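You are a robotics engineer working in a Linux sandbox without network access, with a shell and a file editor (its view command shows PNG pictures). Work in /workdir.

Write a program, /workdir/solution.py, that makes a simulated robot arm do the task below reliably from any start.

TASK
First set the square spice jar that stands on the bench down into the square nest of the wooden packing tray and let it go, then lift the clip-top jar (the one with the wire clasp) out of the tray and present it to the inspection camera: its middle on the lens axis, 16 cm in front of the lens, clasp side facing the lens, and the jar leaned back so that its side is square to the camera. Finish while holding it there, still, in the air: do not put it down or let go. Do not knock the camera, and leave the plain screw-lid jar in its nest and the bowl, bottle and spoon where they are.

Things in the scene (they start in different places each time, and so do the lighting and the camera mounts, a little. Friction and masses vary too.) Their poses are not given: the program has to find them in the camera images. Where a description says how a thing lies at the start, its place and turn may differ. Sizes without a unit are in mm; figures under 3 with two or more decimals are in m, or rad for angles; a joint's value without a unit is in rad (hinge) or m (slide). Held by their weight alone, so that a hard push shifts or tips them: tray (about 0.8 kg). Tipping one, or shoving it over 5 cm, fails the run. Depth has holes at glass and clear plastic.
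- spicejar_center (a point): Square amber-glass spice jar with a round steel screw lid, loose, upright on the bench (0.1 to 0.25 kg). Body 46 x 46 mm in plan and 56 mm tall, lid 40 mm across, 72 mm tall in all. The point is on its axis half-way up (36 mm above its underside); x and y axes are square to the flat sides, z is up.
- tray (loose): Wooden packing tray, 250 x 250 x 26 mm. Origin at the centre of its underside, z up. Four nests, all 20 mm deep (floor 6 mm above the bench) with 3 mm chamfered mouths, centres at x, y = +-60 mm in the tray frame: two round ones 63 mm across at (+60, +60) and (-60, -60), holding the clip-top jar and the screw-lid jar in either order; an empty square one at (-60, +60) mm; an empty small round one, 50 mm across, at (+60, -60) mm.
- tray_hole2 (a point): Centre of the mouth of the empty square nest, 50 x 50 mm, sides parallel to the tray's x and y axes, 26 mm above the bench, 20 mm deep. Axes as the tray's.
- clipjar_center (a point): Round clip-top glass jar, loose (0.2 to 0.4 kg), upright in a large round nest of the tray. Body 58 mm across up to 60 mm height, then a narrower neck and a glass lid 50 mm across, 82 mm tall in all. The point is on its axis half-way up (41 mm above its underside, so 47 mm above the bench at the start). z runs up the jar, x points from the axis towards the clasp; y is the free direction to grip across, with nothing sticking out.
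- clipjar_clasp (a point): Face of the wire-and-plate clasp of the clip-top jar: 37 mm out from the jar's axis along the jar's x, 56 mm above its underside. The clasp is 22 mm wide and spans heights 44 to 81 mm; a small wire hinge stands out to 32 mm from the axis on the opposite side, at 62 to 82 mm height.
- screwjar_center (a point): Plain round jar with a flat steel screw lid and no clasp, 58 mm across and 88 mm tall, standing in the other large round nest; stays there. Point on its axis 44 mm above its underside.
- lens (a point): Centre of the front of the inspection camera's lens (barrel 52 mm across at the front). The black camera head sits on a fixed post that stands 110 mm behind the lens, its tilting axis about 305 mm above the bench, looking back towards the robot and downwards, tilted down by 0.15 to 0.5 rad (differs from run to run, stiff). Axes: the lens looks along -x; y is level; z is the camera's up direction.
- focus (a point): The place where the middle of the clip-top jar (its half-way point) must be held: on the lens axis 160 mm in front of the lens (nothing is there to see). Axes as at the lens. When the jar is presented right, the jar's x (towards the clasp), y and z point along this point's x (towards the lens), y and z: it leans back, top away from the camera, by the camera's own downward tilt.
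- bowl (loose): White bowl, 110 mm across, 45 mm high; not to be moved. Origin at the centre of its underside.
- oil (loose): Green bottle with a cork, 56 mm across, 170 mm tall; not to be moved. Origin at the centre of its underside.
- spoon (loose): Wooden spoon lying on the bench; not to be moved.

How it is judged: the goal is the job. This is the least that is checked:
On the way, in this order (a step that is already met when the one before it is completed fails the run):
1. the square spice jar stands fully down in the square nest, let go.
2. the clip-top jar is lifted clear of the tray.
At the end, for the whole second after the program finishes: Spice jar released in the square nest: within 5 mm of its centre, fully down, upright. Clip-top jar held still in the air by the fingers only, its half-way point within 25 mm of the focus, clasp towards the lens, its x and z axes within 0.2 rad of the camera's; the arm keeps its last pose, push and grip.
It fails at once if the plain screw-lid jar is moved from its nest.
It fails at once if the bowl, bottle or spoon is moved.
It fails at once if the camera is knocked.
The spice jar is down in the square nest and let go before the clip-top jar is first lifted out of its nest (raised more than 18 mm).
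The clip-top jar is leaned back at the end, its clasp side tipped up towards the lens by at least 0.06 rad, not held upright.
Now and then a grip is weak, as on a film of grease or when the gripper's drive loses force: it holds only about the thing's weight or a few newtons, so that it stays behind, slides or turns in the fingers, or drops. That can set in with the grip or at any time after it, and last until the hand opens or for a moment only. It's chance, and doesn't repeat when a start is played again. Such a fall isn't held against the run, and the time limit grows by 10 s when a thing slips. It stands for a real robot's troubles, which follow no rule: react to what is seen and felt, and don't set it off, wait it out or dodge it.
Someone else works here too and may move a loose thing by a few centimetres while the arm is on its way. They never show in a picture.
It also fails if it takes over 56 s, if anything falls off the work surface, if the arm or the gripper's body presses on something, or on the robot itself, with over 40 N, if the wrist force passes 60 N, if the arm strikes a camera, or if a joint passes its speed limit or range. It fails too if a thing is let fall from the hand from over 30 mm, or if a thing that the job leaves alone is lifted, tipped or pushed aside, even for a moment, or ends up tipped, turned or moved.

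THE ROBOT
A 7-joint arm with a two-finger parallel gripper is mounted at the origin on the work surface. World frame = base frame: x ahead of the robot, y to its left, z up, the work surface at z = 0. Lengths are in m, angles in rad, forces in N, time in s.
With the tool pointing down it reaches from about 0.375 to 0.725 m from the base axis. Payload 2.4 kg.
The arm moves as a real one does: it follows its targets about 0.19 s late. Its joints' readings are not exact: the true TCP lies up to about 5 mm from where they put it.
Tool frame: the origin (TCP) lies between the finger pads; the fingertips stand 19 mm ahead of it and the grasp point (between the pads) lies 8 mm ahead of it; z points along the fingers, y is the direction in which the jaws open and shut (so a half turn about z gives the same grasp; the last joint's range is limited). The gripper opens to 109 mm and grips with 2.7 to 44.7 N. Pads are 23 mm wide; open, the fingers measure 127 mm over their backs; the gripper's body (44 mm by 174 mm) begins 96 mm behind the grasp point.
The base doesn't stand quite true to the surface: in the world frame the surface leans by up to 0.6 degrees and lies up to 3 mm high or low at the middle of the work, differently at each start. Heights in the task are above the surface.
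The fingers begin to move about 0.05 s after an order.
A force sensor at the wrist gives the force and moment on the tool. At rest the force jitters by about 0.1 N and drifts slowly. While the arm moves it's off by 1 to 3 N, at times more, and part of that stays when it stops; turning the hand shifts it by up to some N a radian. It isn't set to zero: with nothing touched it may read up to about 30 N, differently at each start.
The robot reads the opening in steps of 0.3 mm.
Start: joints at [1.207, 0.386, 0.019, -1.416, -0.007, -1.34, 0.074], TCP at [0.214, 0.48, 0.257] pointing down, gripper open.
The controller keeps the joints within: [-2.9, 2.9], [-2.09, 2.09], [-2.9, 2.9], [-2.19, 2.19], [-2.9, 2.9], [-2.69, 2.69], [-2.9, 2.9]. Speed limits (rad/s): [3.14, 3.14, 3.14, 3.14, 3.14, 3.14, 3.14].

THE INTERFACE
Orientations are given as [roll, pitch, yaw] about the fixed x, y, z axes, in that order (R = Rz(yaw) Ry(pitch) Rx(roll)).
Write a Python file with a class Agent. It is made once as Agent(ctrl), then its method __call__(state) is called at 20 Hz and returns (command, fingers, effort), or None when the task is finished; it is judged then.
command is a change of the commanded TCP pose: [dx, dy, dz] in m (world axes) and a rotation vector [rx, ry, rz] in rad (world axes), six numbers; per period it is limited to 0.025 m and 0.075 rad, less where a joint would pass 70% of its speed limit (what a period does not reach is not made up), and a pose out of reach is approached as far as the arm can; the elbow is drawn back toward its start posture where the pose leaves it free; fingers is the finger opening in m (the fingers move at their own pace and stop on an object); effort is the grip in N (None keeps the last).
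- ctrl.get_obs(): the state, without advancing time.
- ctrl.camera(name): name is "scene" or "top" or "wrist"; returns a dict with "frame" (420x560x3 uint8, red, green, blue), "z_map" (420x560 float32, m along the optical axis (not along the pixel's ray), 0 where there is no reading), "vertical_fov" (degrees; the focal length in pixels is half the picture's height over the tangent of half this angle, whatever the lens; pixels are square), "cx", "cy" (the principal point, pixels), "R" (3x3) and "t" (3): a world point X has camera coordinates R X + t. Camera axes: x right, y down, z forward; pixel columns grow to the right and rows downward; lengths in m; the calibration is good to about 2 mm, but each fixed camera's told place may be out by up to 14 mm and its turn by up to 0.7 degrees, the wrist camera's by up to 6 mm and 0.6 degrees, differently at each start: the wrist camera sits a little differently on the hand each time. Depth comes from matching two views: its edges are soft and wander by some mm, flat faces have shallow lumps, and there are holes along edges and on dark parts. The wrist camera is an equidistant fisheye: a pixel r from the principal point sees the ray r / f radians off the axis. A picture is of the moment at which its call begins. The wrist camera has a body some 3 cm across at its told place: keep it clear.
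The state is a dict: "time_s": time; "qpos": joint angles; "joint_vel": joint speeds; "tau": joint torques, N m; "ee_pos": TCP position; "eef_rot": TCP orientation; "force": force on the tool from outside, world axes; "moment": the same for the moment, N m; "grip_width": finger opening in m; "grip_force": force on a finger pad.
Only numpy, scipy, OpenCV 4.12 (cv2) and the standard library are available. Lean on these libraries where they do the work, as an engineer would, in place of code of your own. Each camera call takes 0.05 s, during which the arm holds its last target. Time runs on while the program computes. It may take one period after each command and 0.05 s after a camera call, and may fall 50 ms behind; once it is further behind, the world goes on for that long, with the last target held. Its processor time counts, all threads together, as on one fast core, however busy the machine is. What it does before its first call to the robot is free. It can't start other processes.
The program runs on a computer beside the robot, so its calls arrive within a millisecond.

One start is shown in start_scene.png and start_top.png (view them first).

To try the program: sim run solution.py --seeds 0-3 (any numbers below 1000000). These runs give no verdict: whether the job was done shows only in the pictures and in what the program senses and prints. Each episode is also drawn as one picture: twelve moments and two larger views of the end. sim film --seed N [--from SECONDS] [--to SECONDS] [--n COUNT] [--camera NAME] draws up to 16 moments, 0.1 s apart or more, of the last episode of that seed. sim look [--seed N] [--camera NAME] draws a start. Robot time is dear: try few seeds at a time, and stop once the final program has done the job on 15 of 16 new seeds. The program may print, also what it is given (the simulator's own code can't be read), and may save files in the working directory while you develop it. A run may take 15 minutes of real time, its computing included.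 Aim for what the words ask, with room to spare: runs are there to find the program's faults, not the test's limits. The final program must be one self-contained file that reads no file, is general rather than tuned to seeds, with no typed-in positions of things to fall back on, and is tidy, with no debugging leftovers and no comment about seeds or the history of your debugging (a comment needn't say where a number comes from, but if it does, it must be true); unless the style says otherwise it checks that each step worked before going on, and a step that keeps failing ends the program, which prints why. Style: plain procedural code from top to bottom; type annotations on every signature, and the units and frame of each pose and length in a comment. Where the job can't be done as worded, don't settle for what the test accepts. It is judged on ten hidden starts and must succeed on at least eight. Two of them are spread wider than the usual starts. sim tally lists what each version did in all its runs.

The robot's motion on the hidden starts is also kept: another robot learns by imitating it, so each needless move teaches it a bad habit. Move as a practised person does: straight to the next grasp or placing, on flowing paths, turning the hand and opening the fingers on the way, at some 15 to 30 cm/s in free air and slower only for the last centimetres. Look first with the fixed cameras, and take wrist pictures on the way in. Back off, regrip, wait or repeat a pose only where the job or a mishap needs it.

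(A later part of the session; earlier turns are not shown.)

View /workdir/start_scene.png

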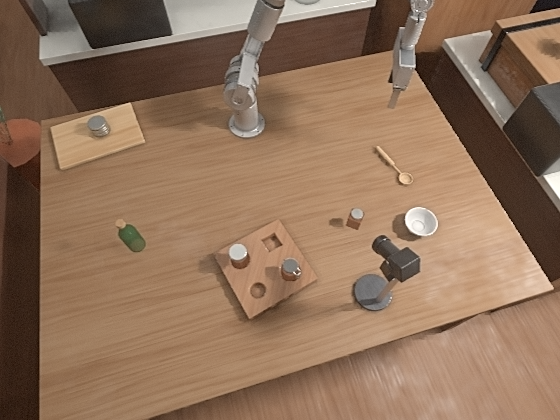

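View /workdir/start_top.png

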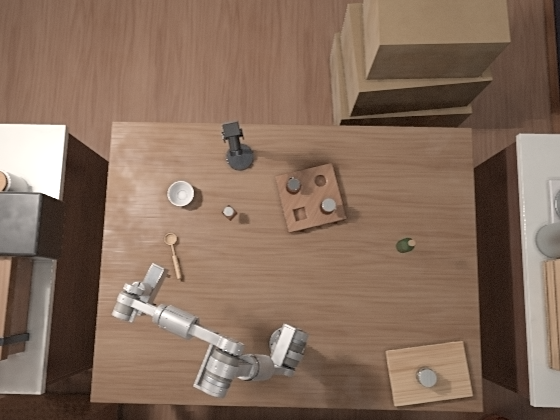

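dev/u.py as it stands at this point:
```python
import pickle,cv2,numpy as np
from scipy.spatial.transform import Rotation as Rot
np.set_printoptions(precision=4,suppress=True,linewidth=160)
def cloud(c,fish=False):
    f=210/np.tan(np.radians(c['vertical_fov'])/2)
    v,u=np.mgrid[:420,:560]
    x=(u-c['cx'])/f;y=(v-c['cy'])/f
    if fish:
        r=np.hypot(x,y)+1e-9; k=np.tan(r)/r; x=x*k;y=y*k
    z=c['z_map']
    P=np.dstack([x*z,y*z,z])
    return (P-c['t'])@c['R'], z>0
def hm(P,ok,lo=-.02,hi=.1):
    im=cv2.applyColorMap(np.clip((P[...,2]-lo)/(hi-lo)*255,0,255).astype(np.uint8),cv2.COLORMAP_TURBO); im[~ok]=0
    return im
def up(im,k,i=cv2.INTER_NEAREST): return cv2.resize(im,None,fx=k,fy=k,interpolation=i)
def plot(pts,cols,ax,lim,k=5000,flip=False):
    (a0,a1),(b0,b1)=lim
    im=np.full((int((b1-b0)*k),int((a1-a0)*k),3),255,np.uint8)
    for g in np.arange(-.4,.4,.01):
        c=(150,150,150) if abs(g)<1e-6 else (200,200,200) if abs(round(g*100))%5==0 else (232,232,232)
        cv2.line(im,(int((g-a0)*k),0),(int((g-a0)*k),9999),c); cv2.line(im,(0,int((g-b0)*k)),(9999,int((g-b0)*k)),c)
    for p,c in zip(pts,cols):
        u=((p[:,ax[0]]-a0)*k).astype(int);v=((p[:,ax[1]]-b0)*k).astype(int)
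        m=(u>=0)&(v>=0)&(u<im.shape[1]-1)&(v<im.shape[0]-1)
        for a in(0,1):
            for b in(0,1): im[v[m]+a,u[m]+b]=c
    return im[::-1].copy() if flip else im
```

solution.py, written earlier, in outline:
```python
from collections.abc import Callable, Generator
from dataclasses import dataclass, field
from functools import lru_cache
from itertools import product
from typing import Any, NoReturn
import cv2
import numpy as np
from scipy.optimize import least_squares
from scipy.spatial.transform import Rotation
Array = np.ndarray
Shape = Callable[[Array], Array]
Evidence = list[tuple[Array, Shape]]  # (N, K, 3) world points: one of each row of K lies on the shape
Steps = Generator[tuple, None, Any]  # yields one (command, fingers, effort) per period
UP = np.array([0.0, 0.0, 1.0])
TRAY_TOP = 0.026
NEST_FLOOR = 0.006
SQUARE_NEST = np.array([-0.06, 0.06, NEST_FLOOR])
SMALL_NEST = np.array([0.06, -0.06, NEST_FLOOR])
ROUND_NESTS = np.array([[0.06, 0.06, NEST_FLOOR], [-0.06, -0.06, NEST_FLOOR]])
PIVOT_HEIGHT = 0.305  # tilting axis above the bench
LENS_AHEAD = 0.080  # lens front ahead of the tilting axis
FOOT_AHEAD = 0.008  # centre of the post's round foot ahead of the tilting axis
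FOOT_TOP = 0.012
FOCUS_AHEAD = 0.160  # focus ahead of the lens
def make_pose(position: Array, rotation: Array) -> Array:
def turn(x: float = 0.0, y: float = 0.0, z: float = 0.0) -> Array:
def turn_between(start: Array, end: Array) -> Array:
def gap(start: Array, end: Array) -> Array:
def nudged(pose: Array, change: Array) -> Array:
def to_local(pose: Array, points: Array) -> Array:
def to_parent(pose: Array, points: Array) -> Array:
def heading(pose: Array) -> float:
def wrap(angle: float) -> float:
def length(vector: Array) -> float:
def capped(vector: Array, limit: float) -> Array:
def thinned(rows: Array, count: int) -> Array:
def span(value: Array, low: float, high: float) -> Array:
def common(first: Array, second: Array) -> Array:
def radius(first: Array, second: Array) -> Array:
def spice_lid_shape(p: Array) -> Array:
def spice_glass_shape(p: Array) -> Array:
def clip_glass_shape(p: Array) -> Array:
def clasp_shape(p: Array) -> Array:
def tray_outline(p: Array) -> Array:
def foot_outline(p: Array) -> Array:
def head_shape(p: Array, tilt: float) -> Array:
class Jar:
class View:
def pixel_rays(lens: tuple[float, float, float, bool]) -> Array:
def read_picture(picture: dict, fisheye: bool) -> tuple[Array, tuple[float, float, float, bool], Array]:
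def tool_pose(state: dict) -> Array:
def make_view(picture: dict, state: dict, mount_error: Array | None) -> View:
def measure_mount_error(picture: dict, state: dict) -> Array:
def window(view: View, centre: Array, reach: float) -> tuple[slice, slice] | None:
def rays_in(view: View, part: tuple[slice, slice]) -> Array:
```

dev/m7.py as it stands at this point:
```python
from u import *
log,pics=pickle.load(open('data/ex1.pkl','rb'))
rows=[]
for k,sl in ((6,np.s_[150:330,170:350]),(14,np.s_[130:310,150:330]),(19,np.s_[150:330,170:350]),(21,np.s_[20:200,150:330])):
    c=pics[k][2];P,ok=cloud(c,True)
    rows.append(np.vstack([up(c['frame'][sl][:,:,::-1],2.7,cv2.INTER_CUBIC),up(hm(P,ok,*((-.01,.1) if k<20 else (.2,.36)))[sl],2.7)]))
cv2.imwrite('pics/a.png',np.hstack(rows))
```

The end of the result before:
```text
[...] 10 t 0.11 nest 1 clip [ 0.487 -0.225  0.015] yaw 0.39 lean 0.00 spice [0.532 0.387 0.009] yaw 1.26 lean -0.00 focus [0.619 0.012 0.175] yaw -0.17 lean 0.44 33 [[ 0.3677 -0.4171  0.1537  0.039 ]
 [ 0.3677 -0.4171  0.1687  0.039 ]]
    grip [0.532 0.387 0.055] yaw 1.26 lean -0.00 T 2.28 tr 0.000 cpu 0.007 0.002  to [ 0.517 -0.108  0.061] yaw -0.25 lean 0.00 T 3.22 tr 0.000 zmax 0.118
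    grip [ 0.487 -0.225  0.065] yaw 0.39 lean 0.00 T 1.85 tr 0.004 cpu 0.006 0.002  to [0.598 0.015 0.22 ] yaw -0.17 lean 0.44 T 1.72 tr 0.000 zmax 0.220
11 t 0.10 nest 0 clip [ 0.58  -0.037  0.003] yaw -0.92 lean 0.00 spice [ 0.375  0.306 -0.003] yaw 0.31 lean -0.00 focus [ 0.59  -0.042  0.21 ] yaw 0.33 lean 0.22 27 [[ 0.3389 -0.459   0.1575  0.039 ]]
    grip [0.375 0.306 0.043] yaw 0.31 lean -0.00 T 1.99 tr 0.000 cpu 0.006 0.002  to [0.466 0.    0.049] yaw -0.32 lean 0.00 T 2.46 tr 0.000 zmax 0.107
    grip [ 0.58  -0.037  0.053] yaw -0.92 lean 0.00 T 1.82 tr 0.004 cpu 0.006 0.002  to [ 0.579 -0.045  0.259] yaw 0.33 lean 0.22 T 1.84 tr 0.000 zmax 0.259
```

```bash
cd /workdir; cat > dev/wrap.py <<'E'
import sys,pickle,time,numpy as np
sys.path.insert(0,'/workdir')
import solution as S
AUDIT=True
class Spy:
    def __init__(s,c): s.c=c;s.pics=[]
    def get_obs(s): return s.c.get_obs()
    def camera(s,n):
        o=s.c.get_obs();p=s.c.camera(n);s.pics.append((n,o,p));return p
class Agent:
    def __init__(s,c):
        s.spy=Spy(c);s.a=S.Agent(s.spy);s.log=[];s.after=None;s.end=None
    def where(s):
        g=s.a.steps;n=[]
        while g is not None and g.gi_code is not None and g.gi_frame: n.append(g.gi_code.co_name);g=g.gi_yieldfrom
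        return '/'.join(x for x in n[1:] if x!='step')
    def audit(s):
        r=s.a.run
        for _ in range(4): yield from S.step(r,r.wanted)
        S.look(r);J=r.tool@r.clip.in_hand;F=S.focus_pose(r);s.spy.camera('scene')
        W=r.wanted;T=S.nudged(W,np.r_[0.03*S.UP+0.02*r.head[:3,0],-W[:3,1]*-0.0]);lean=np.arcsin(r.head[2,0])
        T=S.nudged(T,np.r_[0,0,0,-r.head[:3,1]*0.38])
        for u in np.linspace(0,1,18): yield from S.step(r,S.nudged(W,S.gap(W,T)*u*u*(3-2*u)))
        for _ in range(6): yield from S.step(r,r.wanted)
        o=s.spy.get_obs();v=S.make_view(s.spy.camera('wrist'),o,r.mount_error)
        P=v.points[S.smooth_depth(v,np.s_[:,:],.006)];P=P[(np.linalg.norm(P-r.head[:3,3],axis=1)<.11)&(v.bench+.24<P[:,2])]
        if len(P)<300: print('audit: head not seen',len(P));return
        q=S.fit_head(np.r_[r.head[:3,3],S.heading(r.head),lean],[S.thinned(P,600)[:,None]],.001)
        H=S.head_pose(q);mid=S.make_pose([0,0,.041],np.eye(3));F2=H@S.make_pose([-.24,0,0],np.eye(3))
        e=S.gap(F2,J@mid);print('AUDIT n',len(P),'err mm',(F2[:3,:3].T@e[:3]*1e3).round(1),'rad',(F2[:3,:3].T@e[3:]).round(3),'own',(S.gap(F@mid,J@mid)*1e3).round(1))
    def __call__(s,st):
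        t=time.process_time();r=s.a.run
        if s.after is None:
            out=s.a(st)
            if out is None:
                s.end=st['time_s'];print('finished at %.2f'%s.end,'spice off',((S.to_local(r.tray,r.spice.pose[:3,3])-S.SQUARE_NEST)*1e3).round(1))
                s.after=s.audit() if AUDIT and r.clip.in_hand is not None else iter(())
        if s.after is not None: r.state=st;out=next(s.after,None)
        s.log.append(dict(st=st,w=s.where(),cpu=time.process_time()-t,wanted=r.wanted,droop=r.droop.copy(),tray=r.tray,head=r.head,bench=r.bench,cmd=out,
            jars=[(j.pose,j.in_hand,j.seen_at) for j in(r.spice,r.clip)]))
        if out is None:
            tag='%04d'%(abs(s.spy.pics[0][2]['t'][0])*1e6%10000);print('log',tag)
            pickle.dump((s.log,s.spy.pics,r.mount_error),open('/workdir/data/run_%s.pkl'%tag,'wb'))
        return out
E
cat > dev/show.py <<'E'
from u import *
import sys;sys.path.insert(0,'.')
import solution as S
log,pics,me=pickle.load(open(f'data/run_{sys.argv[1]}.pkl','rb'));a,b=float(sys.argv[2]),float(sys.argv[3]);k=int(sys.argv[4]) if len(sys.argv)>4 else 1
f0=log[0]['st']['force']
for l in log[::k]:
    st=l['st']
    if a<=st['time_s']<=b:
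        T=S.tool_pose(st);j=[x for x in l['jars'] if x[1] is not None]
        ih='' if not j else 'ih %s %s'%((j[0][1][:3,3]*1e3).round(1),(Rot.from_matrix(j[0][1][:3,:3]@S.turn(x=np.pi)).as_rotvec()).round(2))
        print('%.2f %-28s'%(st['time_s'],l['w'][-28:]),(T[:3,3]*1e3).round(1),'y%.2f'%S.heading(T),'lag',((l['wanted'][:3,3]-T[:3,3])*1e3).round(1),'dr',(l['droop'][:3]*1e3).round(1),'F',(st['force']-f0).round(1),'w%.1f g%.1f'%(st['grip_width']*1e3,st['grip_force']),ih,'cpu%d'%(l['cpu']*1e3))
ims=[]
for n,o,c in pics:
    if a<=o['time_s']<=b:
        im=c['frame'][:,:,::-1].copy();cv2.putText(im,'t=%.2f'%(o['time_s']),(5,25),0,.9,(0,255,255),2);ims.append(im)
ims=S.thinned(np.array(ims),20);ims=list(ims)
while len(ims)%5: ims.append(ims[0]*0)
cv2.imwrite('pics/a.png',up(np.vstack([np.hstack(ims[i:i+5]) for i in range(0,len(ims),5)]),.65,cv2.INTER_AREA))
E
sim run dev/wrap.py --seeds 0
```

```text
seed 0: ran (12.77 s, 0.23 s of it while the program computed)
  peaks (forces smoothed over 0.04 s; joint_speed as a share of its limit): {'wrist_N': 24.86, 'joint_speed': 0.36}
  printed:
    5.8 s, spice jar: blocked
    9.8 s, clip-top jar: dropped
    Stopped: clip-top jar dropped
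    finished at 9.78 spice off [2.2 0.7 0. ]
    audit: head not seen 0
    log 8777
seed 0 drawn, picture: /workdir/pics/film_14_0.png
1 run
```

```bash
cd /workdir; python3 dev/show.py 8777 2.0 10
```

View /workdir/pics/a.png

```text
2.03 pack_spice_jar/take/follow   [388.1 308.5  89.2] y1.09 lag [  0.2   0.5 -32.9] dr [-4.4  1.9 -2.8] F [1.  0.6 0.2] w76.0 g0.0  cpu18
2.13 pack_spice_jar/take/follow   [388.1 308.2  75.7] y1.09 lag [  0.2   1.  -21.4] dr [-4.4  2.  -2.5] F [-0.3  0.3 -0.2] w76.0 g0.0  cpu1
2.18 pack_spice_jar/take/follow   [388.  308.2  70.4] y1.09 lag [  0.3   1.1 -17. ] dr [-4.4  2.1 -2.5] F [-0.8  0.3 -0. ] w76.0 g0.0  cpu1
2.23 pack_spice_jar/take          [387.9 308.7  65.3] y1.09 lag [  0.4   0.6 -11.8] dr [-4.3  2.1 -2.5] F [-0.4  0.5 -0.1] w76.0 g0.0  cpu0
2.28 pack_spice_jar/take          [387.7 309.2  60.9] y1.09 lag [ 0.6  0.1 -7.4] dr [-4.2  2.  -2.4] F [ 0.3  1.  -0.1] w76.0 g0.0  cpu0
2.33 pack_spice_jar/take          [387.3 309.6  57.8] y1.10 lag [ 1.  -0.4 -4.3] dr [-4.   1.9 -2.3] F [ 0.3  1.  -0.5] w72.9 g0.0  cpu0
2.38 pack_spice_jar/take          [387.  310.1  55.7] y1.10 lag [ 1.3 -0.8 -2.2] dr [-3.8  1.7 -2.2] F [-0.5 -0.2 -0.9] w66.8 g0.0  cpu0
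2.43 pack_spice_jar/take          [386.8 310.4  54.4] y1.10 lag [ 1.5 -1.1 -1. ] dr [-3.8  1.7 -2.2] F [-0.1  0.1 -0.4] w60.2 g0.0  cpu0
2.48 pack_spice_jar/take          [386.6 310.8  53.7] y1.10 lag [ 1.7 -1.5 -0.3] dr [-3.8  1.7 -2.2] F [-0.2 -0.1 -0.3] w52.8 g0.0  cpu0
2.53 pack_spice_jar/take          [386.6 311.1  53.4] y1.10 lag [ 1.7 -1.8  0.1] dr [-3.8  1.7 -2.2] F [-0.8  0.2  2.9] w45.9 g19.1  cpu0
2.58 ck_spice_jar/set_down/follow [386.6 311.1  53.4] y1.10 lag [ 1.7 -1.8  1.1] dr [-3.8  1.7 -2.2] F [ 0.4 -0.3  2.6] w45.9 g30.0 ih [-0.7 -0.7 46.1] [ 0. -0.  0.] cpu21
2.68 ck_spice_jar/set_down/follow [386.6 311.1  53.4] y1.10 lag [ 1.7 -1.8  3.6] dr [-3.5  1.4 -2.2] F [-0.1 -0.2  4.4] w45.9 g30.0 ih [-0.7 -0.7 46.1] [ 0. -0.  0.] cpu1
2.73 ck_spice_jar/set_down/follow [386.6 311.1  53.4] y1.10 lag [ 1.7 -1.8  8. ] dr [-3.3  1.1 -2.1] F [ 0.  -0.1  5. ] w45.9 g30.0 ih [-0.7 -0.7 46.1] [ 0. -0.  0.] cpu1
2.78 ck_spice_jar/set_down/follow [386.6 311.1  53.4] y1.10 lag [ 1.8 -2.7 12.9] dr [-3.   0.8 -1.9] F [ 0.3 -0.1  5.1] w45.9 g30.0 ih [-0.7 -0.7 46.1] [ 0. -0.  0.] cpu1
2.83 ck_spice_jar/set_down/follow [386.7 311.1  53.4] y1.10 lag [  3.4 -12.   20. ] dr [-2.8  0.6 -1.5] F [0.8 0.1 0.2] w45.9 g30.0 ih [-0.7 -0.8 46. ] [ 0.01 -0.   -0.  ] cpu18
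2.93 ck_spice_jar/set_down/follow [383.8 308.6  56.4] y1.10 lag [  7.6 -16.8  20.2] dr [-2.   0.7 -1. ] F [ 0.3  0.5 -1.5] w45.9 g30.0 ih [-0.7 -0.8 46. ] [ 0.01 -0.   -0.  ] cpu1
2.98 ck_spice_jar/set_down/follow [383.7 308.2  59.3] y1.10 lag [  9.3 -25.8  20.5] dr [-1.3  0.6 -0.5] F [-0.6  0.  -1.7] w45.9 g30.0 ih [-0.7 -0.8 46. ] [ 0.01 -0.   -0.  ] cpu1
3.03 ck_spice_jar/set_down/follow [385.8 306.6  63.5] y1.08 lag [  9.1 -35.9  19.7] dr [-0.9  0.2 -0.3] F [ 1.1  1.1 -0.3] w45.9 g30.0 ih [-0.7 -0.8 46. ] [ 0.01 -0.   -0.  ] cpu1
3.08 ck_spice_jar/set_down/follow [387.8 301.5  68.2] y1.05 lag [ 11.2 -54.9  20.5] dr [-0.9  0.  -0.2] F [ 0.2  2.  -0.8] w45.9 g30.0 ih [-0.6 -0.7 46. ] [ 0. -0.  0.] cpu17
3.18 ck_spice_jar/set_down/follow [394.  287.1  77.6] y0.98 lag [  7.  -52.6  13.5] dr [-1.5  0.3 -0.6] F [ 0.1 -0.8 -1.3] w45.9 g30.0 ih [-0.6 -0.7 46. ] [ 0. -0.  0.] cpu1
3.23 ck_spice_jar/set_down/follow [396.  278.9  80.8] y0.95 lag [  7.1 -56.5  12.5] dr [-2.   0.3 -0.8] F [ 1.4  0.1 -2.3] w45.9 g30.0 ih [-0.6 -0.7 46. ] [ 0. -0.  0.] cpu1
3.28 ck_spice_jar/set_down/follow [397.5 268.4  84. ] y0.92 lag [  7.7 -58.2  11.4] dr [-2.3  0.3 -1. ] F [ 0.5  0.5 -1.7] w45.9 g30.0 ih [-0.6 -0.7 46. ] [ 0. -0.  0.] cpu1
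3.33 ck_spice_jar/set_down/follow [399.9 255.3  87.1] y0.88 lag [  9.4 -69.4  11.9] dr [-2.6  0.7 -1.1] F [ 0.9 -0.7 -2.1] w45.9 g30.0 ih [-0.6 -0.7 46. ] [ 0.  0. -0.] cpu18
3.43 ck_spice_jar/set_down/follow [403.9 229.4  92.2] y0.81 lag [  7.5 -55.7   8.5] dr [-3.   1.5 -1.3] F [-0.1  0.1  0.3] w45.9 g30.0 ih [-0.6 -0.7 46. ] [ 0.  0. -0.] cpu1
3.48 ck_spice_jar/set_down/follow [405.7 217.5  93.9] y0.78 lag [  7.8 -56.1   8.3] dr [-3.3  2.1 -1.4] F [ 0.9  0.  -1.9] w45.9 g30.0 ih [-0.6 -0.7 46. ] [ 0.  0. -0.] cpu1
3.53 ck_spice_jar/set_down/follow [407.3 206.8  95.8] y0.75 lag [  8.2 -57.5   7.9] dr [-3.4  2.2 -1.4] F [ 1.4  0.  -3.2] w45.9 g30.0 ih [-0.6 -0.7 46. ] [ 0.  0. -0.] cpu1
3.58 ck_spice_jar/set_down/follow [408.8 195.9  97.8] y0.72 lag [ 10.9 -71.1   8.7] dr [-3.5  2.2 -1.5] F [ 0.1  0.3 -1.1] w45.9 g30.0 ih [-0.5 -0.5 46. ] [ 0.    0.   -0.01] cpu20
3.68 ck_spice_jar/set_down/follow [412.8 170.8 101.2] y0.66 lag [  9.  -58.3   6.6] dr [-3.7  2.5 -1.5] F [ 0.4 -0.6 -0.8] w45.9 g30.0 ih [-0.5 -0.5 46. ] [ 0.    0.   -0.01] cpu1
3.73 ck_spice_jar/set_down/follow [414.9 158.9 102.5] y0.63 lag [  8.9 -58.7   6.4] dr [-3.9  2.7 -1.6] F [ 0.6 -1.2 -1.2] w45.9 g30.0 ih [-0.5 -0.5 46. ] [ 0.    0.   -0.01] cpu1
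3.78 ck_spice_jar/set_down/follow [416.5 148.  103.9] y0.60 lag [  9.4 -60.1   6.1] dr [-3.9  2.6 -1.6] F [ 0.6 -0.8 -0.3] w45.9 g30.0 ih [-0.5 -0.5 46. ] [ 0.    0.   -0.01] cpu1
3.83 ck_spice_jar/set_down/follow [417.9 136.8 105.3] y0.57 lag [ 12.7 -72.    5.7] dr [-3.8  2.3 -1.6] F [ 0.5  1.5 -0.7] w45.9 g30.0 ih [-0.5 -0.6 46. ] [-0.  0.  0.] cpu18
3.93 ck_spice_jar/set_down/follow [422.4 110.4 107.9] y0.51 lag [ 10.7 -57.    3.3] dr [-3.9  2.7 -1.6] F [-0.6  0.5 -2.6] w45.9 g30.0 ih [-0.5 -0.6 46. ] [-0.  0.  0.] cpu1
3.98 ck_spice_jar/set_down/follow [424.4  98.3 108.9] y0.48 lag [ 10.9 -56.7   2.8] dr [-4.   3.  -1.7] F [-0.5 -1.3  0.4] w45.9 g30.0 ih [-0.5 -0.6 46. ] [-0.  0.  0.] cpu1
4.03 ck_spice_jar/set_down/follow [425.8  87.7 109.3] y0.45 lag [ 11.8 -58.1   2.9] dr [-3.8  2.8 -1.6] F [-0.5 -0.3 -0.4] w45.9 g30.0 ih [-0.5 -0.6 46. ] [-0.  0.  0.] cpu1
4.08 ck_spice_jar/set_down/follow [427.   76.7 109.7] y0.43 lag [ 14.8 -71.5   3.5] dr [-3.5  2.5 -1.5] F [ 0.7  0.1 -1.5] w45.9 g30.0 ih [-0.5 -0.5 46. ] [-0.    0.    0.01] cpu20
4.18 ck_spice_jar/set_down/follow [430.9  51.3 111.6] y0.38 lag [ 13.  -58.2   2. ] dr [-3.2  2.9 -1.6] F [ 0.8 -2.2 -1.2] w45.9 g30.0 ih [-0.5 -0.5 46. ] [-0.    0.    0.01] cpu1
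4.23 ck_spice_jar/set_down/follow [433.3  39.6 112.4] y0.35 lag [ 12.7 -58.7   1.6] dr [-2.9  3.  -1.7] F [ 0.3 -2.7 -0.5] w45.9 g30.0 ih [-0.5 -0.5 46. ] [-0.    0.    0.01] cpu1
4.28 ck_spice_jar/set_down/follow [435.7  29.2 113. ] y0.33 lag [ 12.4 -60.6   1.3] dr [-2.7  2.8 -1.8] F [ 0.4 -0.6 -1.3] w45.9 g30.0 ih [-0.5 -0.5 46. ] [-0.    0.    0.01] cpu1
4.33 ck_spice_jar/set_down/follow [438.1  18.  113.5] y0.30 lag [ 14.2 -73.9   1.1] dr [-2.5  2.4 -1.9] F [-0.2  0.7 -1.4] w45.9 g30.0 ih [-0.5 -0.5 46. ] [ 0.  0. -0.] cpu22
4.43 ck_spice_jar/set_down/follow [443.3  -8.6 114.4] y0.25 lag [ 11.1 -59.6   0.2] dr [-2.5  2.8 -2.1] F [ 0.  -0.2 -1.4] w45.9 g30.0 ih [-0.5 -0.5 46. ] [ 0.  0. -0.] cpu0
4.48 ck_spice_jar/set_down/follow [444.7 -20.9 114.8] y0.22 lag [ 11.8 -59.6  -0.3] dr [-2.3  3.  -2.2] F [-0.  -1.  -1.7] w45.9 g30.0 ih [-0.5 -0.5 46. ] [ 0.  0. -0.] cpu1
4.53 ck_spice_jar/set_down/follow [446.1 -31.5 114.9] y0.19 lag [ 12.4 -61.3  -0.6] dr [-2.   2.7 -2.2] F [ 1.1  0.7 -2.3] w45.9 g30.0 ih [-0.5 -0.5 46. ] [ 0.  0. -0.] cpu1
4.58 ck_spice_jar/set_down/follow [448.6 -42.6 114.8] y0.16 lag [ 14.  -74.7  -1.4] dr [-1.8  2.3 -2.3] F [ 1.2  1.3 -1.9] w45.9 g30.0 ih [-0.4 -0.5 46.1] [-0.  0.  0.] cpu26
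4.68 ck_spice_jar/set_down/follow [454.5 -69.4 114.8] y0.09 lag [ 10.2 -60.   -2.1] dr [-1.9  2.6 -2.3] F [ 1.1 -3.4 -0.5] w45.9 g30.0 ih [-0.4 -0.5 46.1] [-0.  0.  0.] cpu1
4.73 ck_spice_jar/set_down/follow [455.5 -81.8 114.8] y0.06 lag [ 11.2 -59.9  -3.1] dr [-1.7  2.8 -2.4] F [ 1.  -2.7 -0. ] w45.9 g30.0 ih [-0.4 -0.5 46.1] [-0.  0.  0.] cpu1
4.78 ck_spice_jar/set_down/follow [456.8 -92.5 114.4] y0.03 lag [ 11.9 -61.4  -4.1] dr [-1.4  2.4 -2.4] F [-1.3 -1.2 -1.6] w45.9 g30.0 ih [-0.4 -0.5 46.1] [-0.  0.  0.] cpu1
4.83 ck_spice_jar/set_down/follow [ 459.9 -103.5  113.8] y-0.00 lag [ 12.7 -73.8  -7.7] dr [-1.4  2.  -2.5] F [ 1.3  1.3 -2.1] w45.9 g30.0 ih [-0.4 -0.5 46. ] [ 0.    0.01 -0.01] cpu27
4.93 ck_spice_jar/set_down/follow [ 465.3 -130.6  112.3] y-0.07 lag [  8.6 -54.7  -8.7] dr [-1.6  2.3 -2.5] F [ 3.3  0.2 -1. ] w45.9 g30.0 ih [-0.4 -0.5 46. ] [ 0.    0.01 -0.01] cpu1
4.98 ck_spice_jar/set_down/follow [ 465.9 -143.   111.5] y-0.10 lag [  9.  -48.6 -10.7] dr [-1.4  2.6 -2.6] F [ 1.4 -2.5  0.3] w45.9 g30.0 ih [-0.4 -0.5 46. ] [ 0.    0.01 -0.01] cpu1
5.03 ck_spice_jar/set_down/follow [ 467.1 -153.9  109.7] y-0.14 lag [  8.5 -42.6 -12.1] dr [-1.1  2.5 -2.6] F [ 0.8 -1.  -2.2] w45.9 g30.0 ih [-0.4 -0.5 46. ] [ 0.    0.01 -0.01] cpu1
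5.08 ck_spice_jar/set_down/follow [ 469.7 -165.4  107.5] y-0.18 lag [  6.5 -34.6 -16.9] dr [-1.1  2.8 -2.6] F [ 0.6 -0.7 -2.9] w45.9 g30.0 ih [-0.4 -0.5 45.9] [-0.  0.  0.] cpu29
5.18 ck_spice_jar/set_down/follow [ 472.5 -184.3  102.7] y-0.25 lag [  3.6 -15.7 -14.6] dr [-1.   3.3 -2.5] F [ 0.5 -3.8 -2.4] w45.9 g30.0 ih [-0.4 -0.5 45.9] [-0.  0.  0.] cpu1
5.23 ck_spice_jar/set_down/follow [ 473.2 -189.4  100.2] y-0.28 lag [  2.8 -10.6 -14.6] dr [-0.8  3.3 -2.5] F [ 0.9 -2.  -1.1] w45.9 g30.0 ih [-0.4 -0.5 45.9] [-0.  0.  0.] cpu1
5.28 ck_spice_jar/set_down/follow [ 474.1 -193.7   96.9] y-0.30 lag [  1.9  -6.4 -13.9] dr [-0.7  3.2 -2.5] F [ 1.4 -2.1 -1.8] w45.9 g30.0 ih [-0.4 -0.5 45.9] [-0.  0.  0.] cpu1
5.33 ck_spice_jar/set_down/follow [ 474.7 -196.2   93.5] y-0.31 lag [  1.4  -3.9 -13. ] dr [-0.7  3.2 -2.5] F [ 0.3 -1.5 -1.9] w45.9 g30.0 ih [-0.4 -0.5 45.9] [-0.  0.  0.] cpu1
5.38 ck_spice_jar/set_down/follow [ 475.7 -197.2   90.4] y-0.32 lag [  0.3  -2.9 -12.4] dr [-0.7  3.2 -2.5] F [ 0.4 -0.6 -1.3] w45.9 g30.0 ih [-0.4 -0.5 45.9] [-0.  0.  0.] cpu1
5.43 ck_spice_jar/set_down/follow [ 477.6 -197.6   87.7] y-0.32 lag [ -1.6  -2.5 -12.2] dr [-0.7  3.2 -2.5] F [ 0.6 -1.2 -1.4] w45.9 g30.0 ih [-0.4 -0.5 45.9] [-0.  0.  0.] cpu1
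5.48 ck_spice_jar/set_down/follow [ 478.5 -197.7   84.9] y-0.32 lag [ -2.5  -2.4 -12. ] dr [-0.7  3.2 -2.5] F [ 0.6 -1.4 -1.3] w45.9 g30.0 ih [-0.4 -0.5 45.9] [-0.  0.  0.] cpu1
5.53 ck_spice_jar/set_down/follow [ 478.5 -197.5   82. ] y-0.32 lag [ -2.5  -2.6 -11.6] dr [-0.7  3.2 -2.5] F [ 0.8 -1.3 -1.1] w45.9 g30.0 ih [-0.4 -0.5 45.9] [-0.  0.  0.] cpu1
5.58 ck_spice_jar/set_down/follow [ 478.6 -197.2   79.2] y-0.32 lag [ -2.5  -2.9 -11.2] dr [-0.7  3.2 -2.5] F [ 0.2 -1.  -1. ] w45.9 g30.0 ih [-0.4 -0.5 45.9] [-0.  0.  0.] cpu1
5.63 pice_jar/set_down/stop_short [ 478.6 -196.9   76.6] y-0.32 lag [0. 0. 4.] dr [-0.7  3.2 -2.5] F [ 0.4 -1.1 17.6] w45.9 g30.0 ih [-0.4 -0.5 45.9] [-0.  0.  0.] cpu0
5.68 pice_jar/set_down/stop_short [ 478.7 -196.9   76.4] y-0.32 lag [-0.1  0.   4.2] dr [-0.7  3.2 -2.5] F [-1.7  0.3 25.3] w45.9 g30.0 ih [-0.4 -0.5 45.9] [-0.  0.  0.] cpu0
5.73 pice_jar/set_down/stop_short [ 479.  -197.1   76.3] y-0.32 lag [-0.4  0.2  4.3] dr [-0.7  3.2 -2.5] F [-2.2  0.1 26. ] w45.9 g30.0 ih [-0.4 -0.5 45.9] [-0.  0.  0.] cpu0
5.78 ck_spice_jar/set_down/follow [ 479.4 -197.1   76.6] y-0.31 lag [-0.8  0.2  7.5] dr [-0.7  3.2 -2.5] F [-0.6 -1.5 12.8] w45.9 g30.0 ih [-0.3 -0.4 45.8] [-0.    0.   -0.01] cpu43
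5.88 ck_spice_jar/set_down/follow [ 479.7 -196.6   76.8] y-0.31 lag [-1.2 -0.4 11.6] dr [-1.1  2.9 -2.5] F [ 0.5 -2.3  3.1] w45.9 g30.0 ih [-0.3 -0.4 45.8] [-0.    0.   -0.01] cpu1
5.93 ck_spice_jar/set_down/follow [ 480.1 -195.4   76.9] y-0.31 lag [-2.1 -2.1 16.3] dr [-1.5  2.5 -2.2] F [ 1.9 -0.7 -1.5] w45.9 g30.0 ih [-0.3 -0.4 45.8] [-0.    0.   -0.01] cpu1
5.98 ck_spice_jar/set_down/follow [ 479.6 -193.9   77.9] y-0.31 lag [-2.3 -4.3 18.3] dr [-1.6  2.  -1.5] F [ 0.8 -0.5 -1.4] w45.9 g30.0 ih [-0.3 -0.4 45.8] [-0.    0.   -0.01] cpu1
6.03 ck_spice_jar/set_down/follow [ 479.  -192.5   80.1] y-0.31 lag [-2.9 -7.2 15.2] dr [-1.6  1.3 -0.8] F [ 0.7 -0.8 -1.8] w45.9 g30.0 ih [-0.3 -0.3 46. ] [-0.01  0.01 -0.  ] cpu29
6.13 ck_spice_jar/set_down/follow [ 477.7 -192.    87.5] y-0.32 lag [-1.7 -8.   4.5] dr [-1.4  0.5 -0.8] F [-0.3 -1.  -1.3] w45.9 g30.0 ih [-0.3 -0.3 46. ] [-0.01  0.01 -0.  ] cpu1
6.18 ck_spice_jar/set_down/follow [ 477.9 -194.    90.6] y-0.32 lag [-1.9 -6.1 -1.3] dr [-1.4  0.1 -0.9] F [ 0.4 -1.  -0.3] w45.9 g30.0 ih [-0.3 -0.3 46. ] [-0.01  0.01 -0.  ] cpu1
6.23 ck_spice_jar/set_down/follow [ 478.3 -195.7   92.4] y-0.32 lag [-2.3 -4.4 -5.6] dr [-1.6 -0.1 -1. ] F [ 0.  -1.3 -0.7] w45.9 g30.0 ih [-0.3 -0.3 46. ] [-0.01  0.01 -0.  ] cpu1
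6.28 ck_spice_jar/set_down/follow [ 478.1 -197.3   92.6] y-0.33 lag [ -2.2  -2.7 -10.8] dr [-1.8 -0.1 -1. ] F [-0.1 -1.  -1.4] w45.9 g30.0 ih [-0.3 -0.2 46.1] [-0.01  0.01 -0.  ] cpu32
6.38 ck_spice_jar/set_down/follow [ 477.9 -199.6   91.6] y-0.33 lag [ -1.9  -0.4 -12.2] dr [-1.8 -0.1 -1. ] F [ 0.6 -1.1 -1.3] w45.9 g30.0 ih [-0.3 -0.2 46.1] [-0.01  0.01 -0.  ] cpu1
6.43 ck_spice_jar/set_down/follow [ 478.9 -201.    90.7] y-0.33 lag [ -3.    1.  -13.8] dr [-1.8 -0.1 -1. ] F [ 0.1 -1.1 -0.9] w45.9 g30.0 ih [-0.3 -0.2 46.1] [-0.01  0.01 -0.  ] cpu1
6.48 ck_spice_jar/set_down/follow [ 478.7 -201.5   88.7] y-0.33 lag [ -2.8   1.5 -14.3] dr [-1.8 -0.1 -1. ] F [ 0.  -1.2 -0.9] w45.9 g30.0 ih [-0.3 -0.2 46.1] [-0.01  0.01 -0.  ] cpu1
6.53 ck_spice_jar/set_down/follow [ 478.  -201.4   85.9] y-0.33 lag [ -2.1   1.4 -14. ] dr [-1.8 -0.1 -1. ] F [-0.2 -1.7 -1.1] w45.9 g30.0 ih [-0.3 -0.2 46.1] [-0.01  0.01 -0.  ] cpu1
6.58 ck_spice_jar/set_down/follow [ 477.5 -201.2   82.9] y-0.33 lag [ -1.6   1.2 -13.5] dr [-1.8 -0.1 -1. ] F [ 0.1 -1.1 -1.3] w45.9 g30.0 ih [-0.3 -0.2 46.1] [-0.01  0.01 -0.  ] cpu1
6.63 ck_spice_jar/set_down/follow [ 477.3 -201.1   80. ] y-0.33 lag [ -1.4   1.1 -13.1] dr [-1.8 -0.1 -1. ] F [ 0.4 -0.8 -1.3] w45.9 g30.0 ih [-0.3 -0.2 46.1] [-0.01  0.01 -0.  ] cpu2
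6.68 ck_spice_jar/set_down/follow [ 477.1 -200.9   77.2] y-0.33 lag [ -1.2   0.9 -12.8] dr [-1.8 -0.1 -1. ] F [ 1.6 -0.9 -1. ] w45.9 g30.0 ih [-0.3 -0.2 46.1] [-0.01  0.01 -0.  ] cpu2
6.73 ck_spice_jar/set_down/follow [ 477.2 -200.7   74.4] y-0.33 lag [ -1.3   0.7 -12.5] dr [-1.8 -0.1 -1. ] F [ 0.5 -1.3 -1.1] w45.9 g30.0 ih [-0.3 -0.2 46.1] [-0.01  0.01 -0.  ] cpu1
6.78 ck_spice_jar/set_down/follow [ 477.2 -200.5   71.7] y-0.33 lag [ -1.3   0.5 -12.2] dr [-1.8 -0.1 -1. ] F [ 0.1 -1.3 -1.4] w45.9 g30.0 ih [-0.3 -0.2 46.1] [-0.01  0.01 -0.  ] cpu2
6.83 ck_spice_jar/set_down/follow [ 477.2 -200.2   69.1] y-0.33 lag [ -1.3   0.2 -10.8] dr [-1.8 -0.1 -1. ] F [ 0.9 -0.9 -1.2] w45.9 g30.0 ih [-0.3 -0.2 46.1] [-0.01  0.01 -0.  ] cpu2
6.88 ck_spice_jar/set_down/follow [ 477.  -200.3   66.4] y-0.33 lag [-1.1  0.3 -9.4] dr [-1.8 -0.1 -1. ] F [ 1.1 -0.7 -0.5] w45.9 g30.0 ih [-0.3 -0.2 46.1] [-0.01  0.01 -0.  ] cpu1
6.93 ck_spice_jar/set_down/follow [ 476.8 -200.4   64. ] y-0.33 lag [-0.9  0.4 -7.2] dr [-1.8 -0.1 -1. ] F [ 0.6 -0.8 -0.8] w45.9 g30.0 ih [-0.3 -0.2 46.1] [-0.01  0.01 -0.  ] cpu1
6.98 pack_spice_jar/set_down      [ 476.7 -200.4   61.9] y-0.33 lag [-0.8  0.4 -5.5] dr [-1.8 -0.1 -1. ] F [ 0.5 -0.8 -1.2] w45.9 g30.0 ih [-0.3 -0.2 46.1] [-0.01  0.01 -0.  ] cpu0
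7.03 pack_spice_jar/set_down      [ 476.6 -200.4   60.1] y-0.33 lag [-0.7  0.4 -4.2] dr [-1.8 -0.1 -1. ] F [ 1.  -1.7 -1.6] w45.9 g30.0 ih [-0.3 -0.2 46.1] [-0.01  0.01 -0.  ] cpu0
7.08 pack_spice_jar/set_down      [ 476.6 -200.5   58.9] y-0.33 lag [-0.7  0.5 -3.3] dr [-1.8 -0.1 -1. ] F [ 0.8 -0.8 -1.4] w45.9 g30.0 ih [-0.3 -0.2 46.1] [-0.01  0.01 -0.  ] cpu0
7.13 pack_spice_jar/set_down      [ 476.6 -200.5   58. ] y-0.33 lag [-0.7  0.5 -2.8] dr [-1.8 -0.1 -1. ] F [ 0.2 -0.6 -0.9] w45.9 g30.0 ih [-0.3 -0.2 46.1] [-0.01  0.01 -0.  ] cpu0
7.18 pack_spice_jar/set_down      [ 476.6 -200.5   57.3] y-0.33 lag [-0.7  0.6 -2.6] dr [-1.8 -0.1 -1. ] F [ 0.4 -0.4 -1. ] w45.9 g30.0 ih [-0.3 -0.2 46.1] [-0.01  0.01 -0.  ] cpu0
7.23 pack_spice_jar/set_down      [ 476.6 -200.6   56.7] y-0.33 lag [-0.7  0.6 -2.4] dr [-1.8 -0.1 -1. ] F [ 0.8 -0.3 -1.3] w45.9 g30.0 ih [-0.3 -0.2 46.1] [-0.01  0.01 -0.  ] cpu0
7.28 ck_spice_jar/set_down/let_go [ 476.6 -200.6   56.7] y-0.33 lag [-0.7  0.6  0. ] dr [-1.8 -0.1 -1. ] F [1.5 0.3 6.7] w45.9 g30.0  cpu33
7.38 ck_spice_jar/set_down/let_go [ 476.6 -200.6   56.6] y-0.33 lag [-0.7  0.6  0.1] dr [-1.8 -0.1 -1. ] F [ 0.2  1.4 17. ] w45.9 g30.0  cpu0
7.43 ck_spice_jar/set_down/let_go [ 477.4 -200.9   55.2] y-0.33 lag [-1.5  0.9  1.5] dr [-1.8 -0.1 -1. ] F [ 2.3 -1.4 -1.8] w49.0 g0.0  cpu0
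7.48 take/follow                  [ 475.9 -200.5   55.1] y-0.33 lag [0.  0.5 3.9] dr [-1.8 -0.1 -1. ] F [ 0.7 -0.8 -0.2] w55.1 g0.0  cpu9
7.53 take/follow                  [ 475.5 -200.2   54.8] y-0.33 lag [0.5 0.1 9.9] dr [-1.7 -0.  -0.8] F [ 0.7 -0.4  0.2] w61.7 g0.0  cpu46
7.63 take/follow                  [ 476.5 -200.8   55.7] y-0.33 lag [-0.5  0.6 15.1] dr [-1.9  0.1 -0.5] F [ 1.3 -1.  -0. ] w76.2 g0.0  cpu1
7.68 take/follow                  [ 475.8 -200.5   56.8] y-0.33 lag [ 0.3  0.3 21.9] dr [-1.8  0.2 -0.2] F [ 0.1 -0.8 -0.4] w83.1 g0.0  cpu1
7.73 take/follow                  [ 474.8 -200.1   59.1] y-0.34 lag [ 1.3 -0.2 29.1] dr [-1.6  0.2  0.1] F [ 0.3  0.  -0.8] w86.2 g0.0  cpu1
7.78 take/follow                  [ 474.1 -199.8   63.2] y-0.33 lag [ 2.1 -0.7 44.2] dr [-1.3  0.1  0.2] F [ 0.9 -0.  -1.3] w87.5 g0.0  cpu36
7.88 take/follow                  [ 475.1 -200.    75.9] y-0.33 lag [ 0.7 -1.8 39. ] dr [-1.2  0.  -0.2] F [ 0.5 -0.3  1.1] w88.0 g0.0  cpu1
7.93 take/follow                  [ 476.6 -200.7   82.6] y-0.33 lag [-2.  -5.1 39.8] dr [-1.4  0.1 -0.4] F [ 1.2  0.6 -0.9] w88.0 g0.0  cpu2
7.98 take/follow                  [ 476.8 -200.7   91.2] y-0.33 lag [ -4.7 -12.   38.5] dr [-1.6  0.1 -0.7] F [-0.7 -1.1 -0.3] w88.0 g0.0  cpu1
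8.03 take/follow                  [ 477.1 -201.3  100.3] y-0.33 lag [-12.1 -31.6  41.4] dr [-1.9 -0.  -1.1] F [ 0.7 -1.2 -0.7] w88.0 g0.0  cpu32
8.13 take/follow                  [ 476.2 -206.3  116.6] y-0.28 lag [-15.2 -37.8  29.1] dr [-2.2  0.  -1.5] F [ 0.2 -1.5  0.2] w88.0 g0.0  cpu0
8.18 take/follow                  [ 474.8 -209.7  122.8] y-0.25 lag [-17.9 -45.8  25.7] dr [-2.5 -0.2 -1.5] F [ 1.   1.4 -0.3] w88.0 g0.0  cpu1
8.23 take/follow                  [ 471.9 -216.6  129.2] y-0.22 lag [-19.1 -50.7  20.7] dr [-2.6 -0.3 -1.4] F [0.8 0.3 1. ] w88.0 g0.0  cpu1
8.28 take/follow                  [ 468.  -226.7  135.3] y-0.18 lag [-23.7 -63.6  12.9] dr [-2.5 -0.  -1.5] F [ 1.5 -0.2 -0.4] w88.0 g0.0  cpu27
8.38 take/follow                  [ 460.2 -249.   143.8] y-0.13 lag [-19.4 -50.7   0.8] dr [-2.4  0.8 -1.6] F [-0.1 -1.1  1.5] w88.0 g0.0  cpu1
8.43 take/follow                  [ 456.3 -259.9  146.2] y-0.11 lag [-18.1 -46.6  -6.6] dr [-2.3  1.3 -1.6] F [-0.7 -1.8  0.5] w88.0 g0.0  cpu1
8.48 take/follow                  [ 452.5 -270.3  147.3] y-0.07 lag [-15.8 -40.5 -13.9] dr [-2.3  1.5 -1.6] F [ 0.1 -1.   1. ] w88.0 g0.0  cpu0
8.53 take/follow                  [ 448.9 -280.6  147.6] y-0.02 lag [-13.3 -32.7 -28.5] dr [-2.4  1.8 -1.8] F [ 0.7  0.6 -0.1] w88.0 g0.0  cpu29
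8.63 take/follow                  [ 441.1 -300.   143. ] y0.04 lag [ -5.6 -13.4 -30.4] dr [-2.1  2.5 -2.1] F [ 0.6 -3.2 -1.9] w88.0 g0.0  cpu1
8.68 take/follow                  [ 438.5 -307.5  140.1] y0.06 lag [ -3.1  -6.  -34.1] dr [-1.9  3.3 -2.6] F [ 0.2 -2.1  0.2] w88.0 g0.0  cpu1
8.73 take/follow                  [ 437.6 -310.9  134.4] y0.08 lag [ -2.2  -2.6 -34.9] dr [-2.   3.6 -3. ] F [ 1.3 -1.3  1.1] w88.0 g0.0  cpu1
8.78 take/follow                  [ 437.8 -311.5  127.2] y0.10 lag [ -2.5  -2.  -40.8] dr [-2.3  3.5 -3.1] F [ 2.4 -0.4 -0. ] w88.0 g0.0  cpu28
8.88 take/follow                  [ 437.  -312.6  113.4] y0.12 lag [ -1.7  -0.9 -33.5] dr [-2.5  3.2 -3.1] F [ 0.4 -0.5 -1. ] w88.0 g0.0  cpu1
8.93 take/follow                  [ 436.3 -312.9  107.3] y0.13 lag [ -1.   -0.7 -33.8] dr [-2.6  3.1 -3.2] F [-1.6 -1.   1. ] w88.0 g0.0  cpu1
8.98 take/follow                  [ 436.1 -312.4  100. ] y0.13 lag [ -0.9  -1.1 -32.3] dr [-2.6  2.9 -3.4] F [ 0.1 -0.9  1. ] w88.0 g0.0  cpu1
9.03 take/follow                  [ 436.  -312.    92.5] y0.13 lag [ -0.8  -1.5 -30.8] dr [-2.7  2.7 -3.3] F [ 0.6 -1.5  1.8] w88.0 g0.0  cpu30
9.13 take/follow                  [ 436.2 -311.3   79.1] y0.14 lag [ -1.   -2.2 -19.4] dr [-2.8  2.3 -3. ] F [ 0.9 -0.7  0.1] w88.0 g0.0  cpu1
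9.18 take                         [ 436.3 -311.1   73.9] y0.14 lag [ -1.1  -2.4 -14.2] dr [-2.9  2.  -2.8] F [ 0.5 -1.   0.3] w88.0 g0.0  cpu0
9.23 take                         [ 436.5 -310.8   69.1] y0.14 lag [-1.3 -2.7 -9.5] dr [-3.1  1.6 -2.8] F [ 0.3 -0.3 -0.7] w88.0 g0.0  cpu0
9.28 take                         [ 436.6 -310.5   65.2] y0.14 lag [-1.5 -3.1 -5.5] dr [-3.3  1.2 -2.6] F [ 0.8 -0.7 -0.3] w84.9 g0.0  cpu0
9.33 take                         [ 436.6 -310.4   62.5] y0.14 lag [-1.5 -3.1 -2.9] dr [-3.5  0.8 -2.5] F [ 1.1 -0.3 -0.7] w78.8 g0.0  cpu1
9.38 take                         [ 436.1 -310.9   60.9] y0.14 lag [-1.  -2.7 -1.2] dr [-3.5  0.8 -2.5] F [ 0.7 -0.4 -0.4] w72.2 g0.0  cpu0
9.43 take                         [ 435.7 -311.4   60. ] y0.14 lag [-0.5 -2.1 -0.3] dr [-3.5  0.8 -2.5] F [ 0.4 -0.4  0. ] w64.8 g0.0  cpu0
9.48 take                         [ 435.6 -312.6   59.7] y0.14 lag [-0.5 -1.  -0. ] dr [-3.5  0.8 -2.5] F [ 1.8 -3.4  1.1] w57.6 g9.3  cpu0
9.53 present/follow               [ 435.4 -312.7   59.6] y0.14 lag [-0.2 -0.8  1.8] dr [-3.5  0.8 -2.5] F [ 1.3 -0.1  2.8] w57.6 g30.0 ih [-0.4  0.9 50. ] [-0.  0.  0.] cpu42
9.63 present/follow               [ 435.4 -312.7   59.6] y0.14 lag [-0.3 -0.9  3.6] dr [-3.5  0.7 -2.5] F [1.  0.2 5.4] w57.6 g30.0 ih [-0.4  0.9 50. ] [-0.  0.  0.] cpu1
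9.68 present/follow               [ 435.4 -312.7   59.6] y0.14 lag [-0.3 -0.8  8. ] dr [-3.6  0.6 -2.4] F [1.1 0.2 6.1] w57.6 g30.0 ih [-0.4  0.9 50. ] [-0.  0.  0.] cpu1
9.73 present/follow               [ 435.4 -312.7   59.6] y0.14 lag [-0.3 -0.9 14.1] dr [-3.6  0.4 -2.2] F [1.  0.4 6.4] w57.6 g30.0 ih [-0.4  0.9 50. ] [-0.  0.  0.] cpu1
9.78                              [ 435.3 -312.7   59.6] y0.14 lag [-0.2 -0.9 14. ] dr [-3.6  0.3 -1.8] F [ 2.9 -1.7  1.6] w57.6 g30.0 ih [-0.4  0.9 50. ] [-0.  0.  0.] cpu31
9.88                              [ 432.7 -311.6   62.3] y0.13 lag [ 2.5 -2.  11.4] dr [-3.1  0.  -1.2] F [ 1.3 -1.4 -4.3] w57.6 g30.0 ih [-0.4  0.9 50. ] [-0.  0.  0.] cpu0
9.93                              [ 432.7 -311.7   65.1] y0.13 lag [ 2.5 -1.8  8.5] dr [-2.7 -0.3 -0.8] F [ 0.8 -0.6 -3.8] w57.6 g30.0 ih [-0.4  0.9 50. ] [-0.  0.  0.] cpu0
9.98                              [ 432.7 -311.6   67.4] y0.13 lag [ 2.4 -1.9  6.3] dr [-2.4 -0.5 -0.5] F [ 0.4 -0.1 -3.8] w57.6 g30.0 ih [-0.4  0.9 50. ] [-0.  0.  0.] cpu0
```

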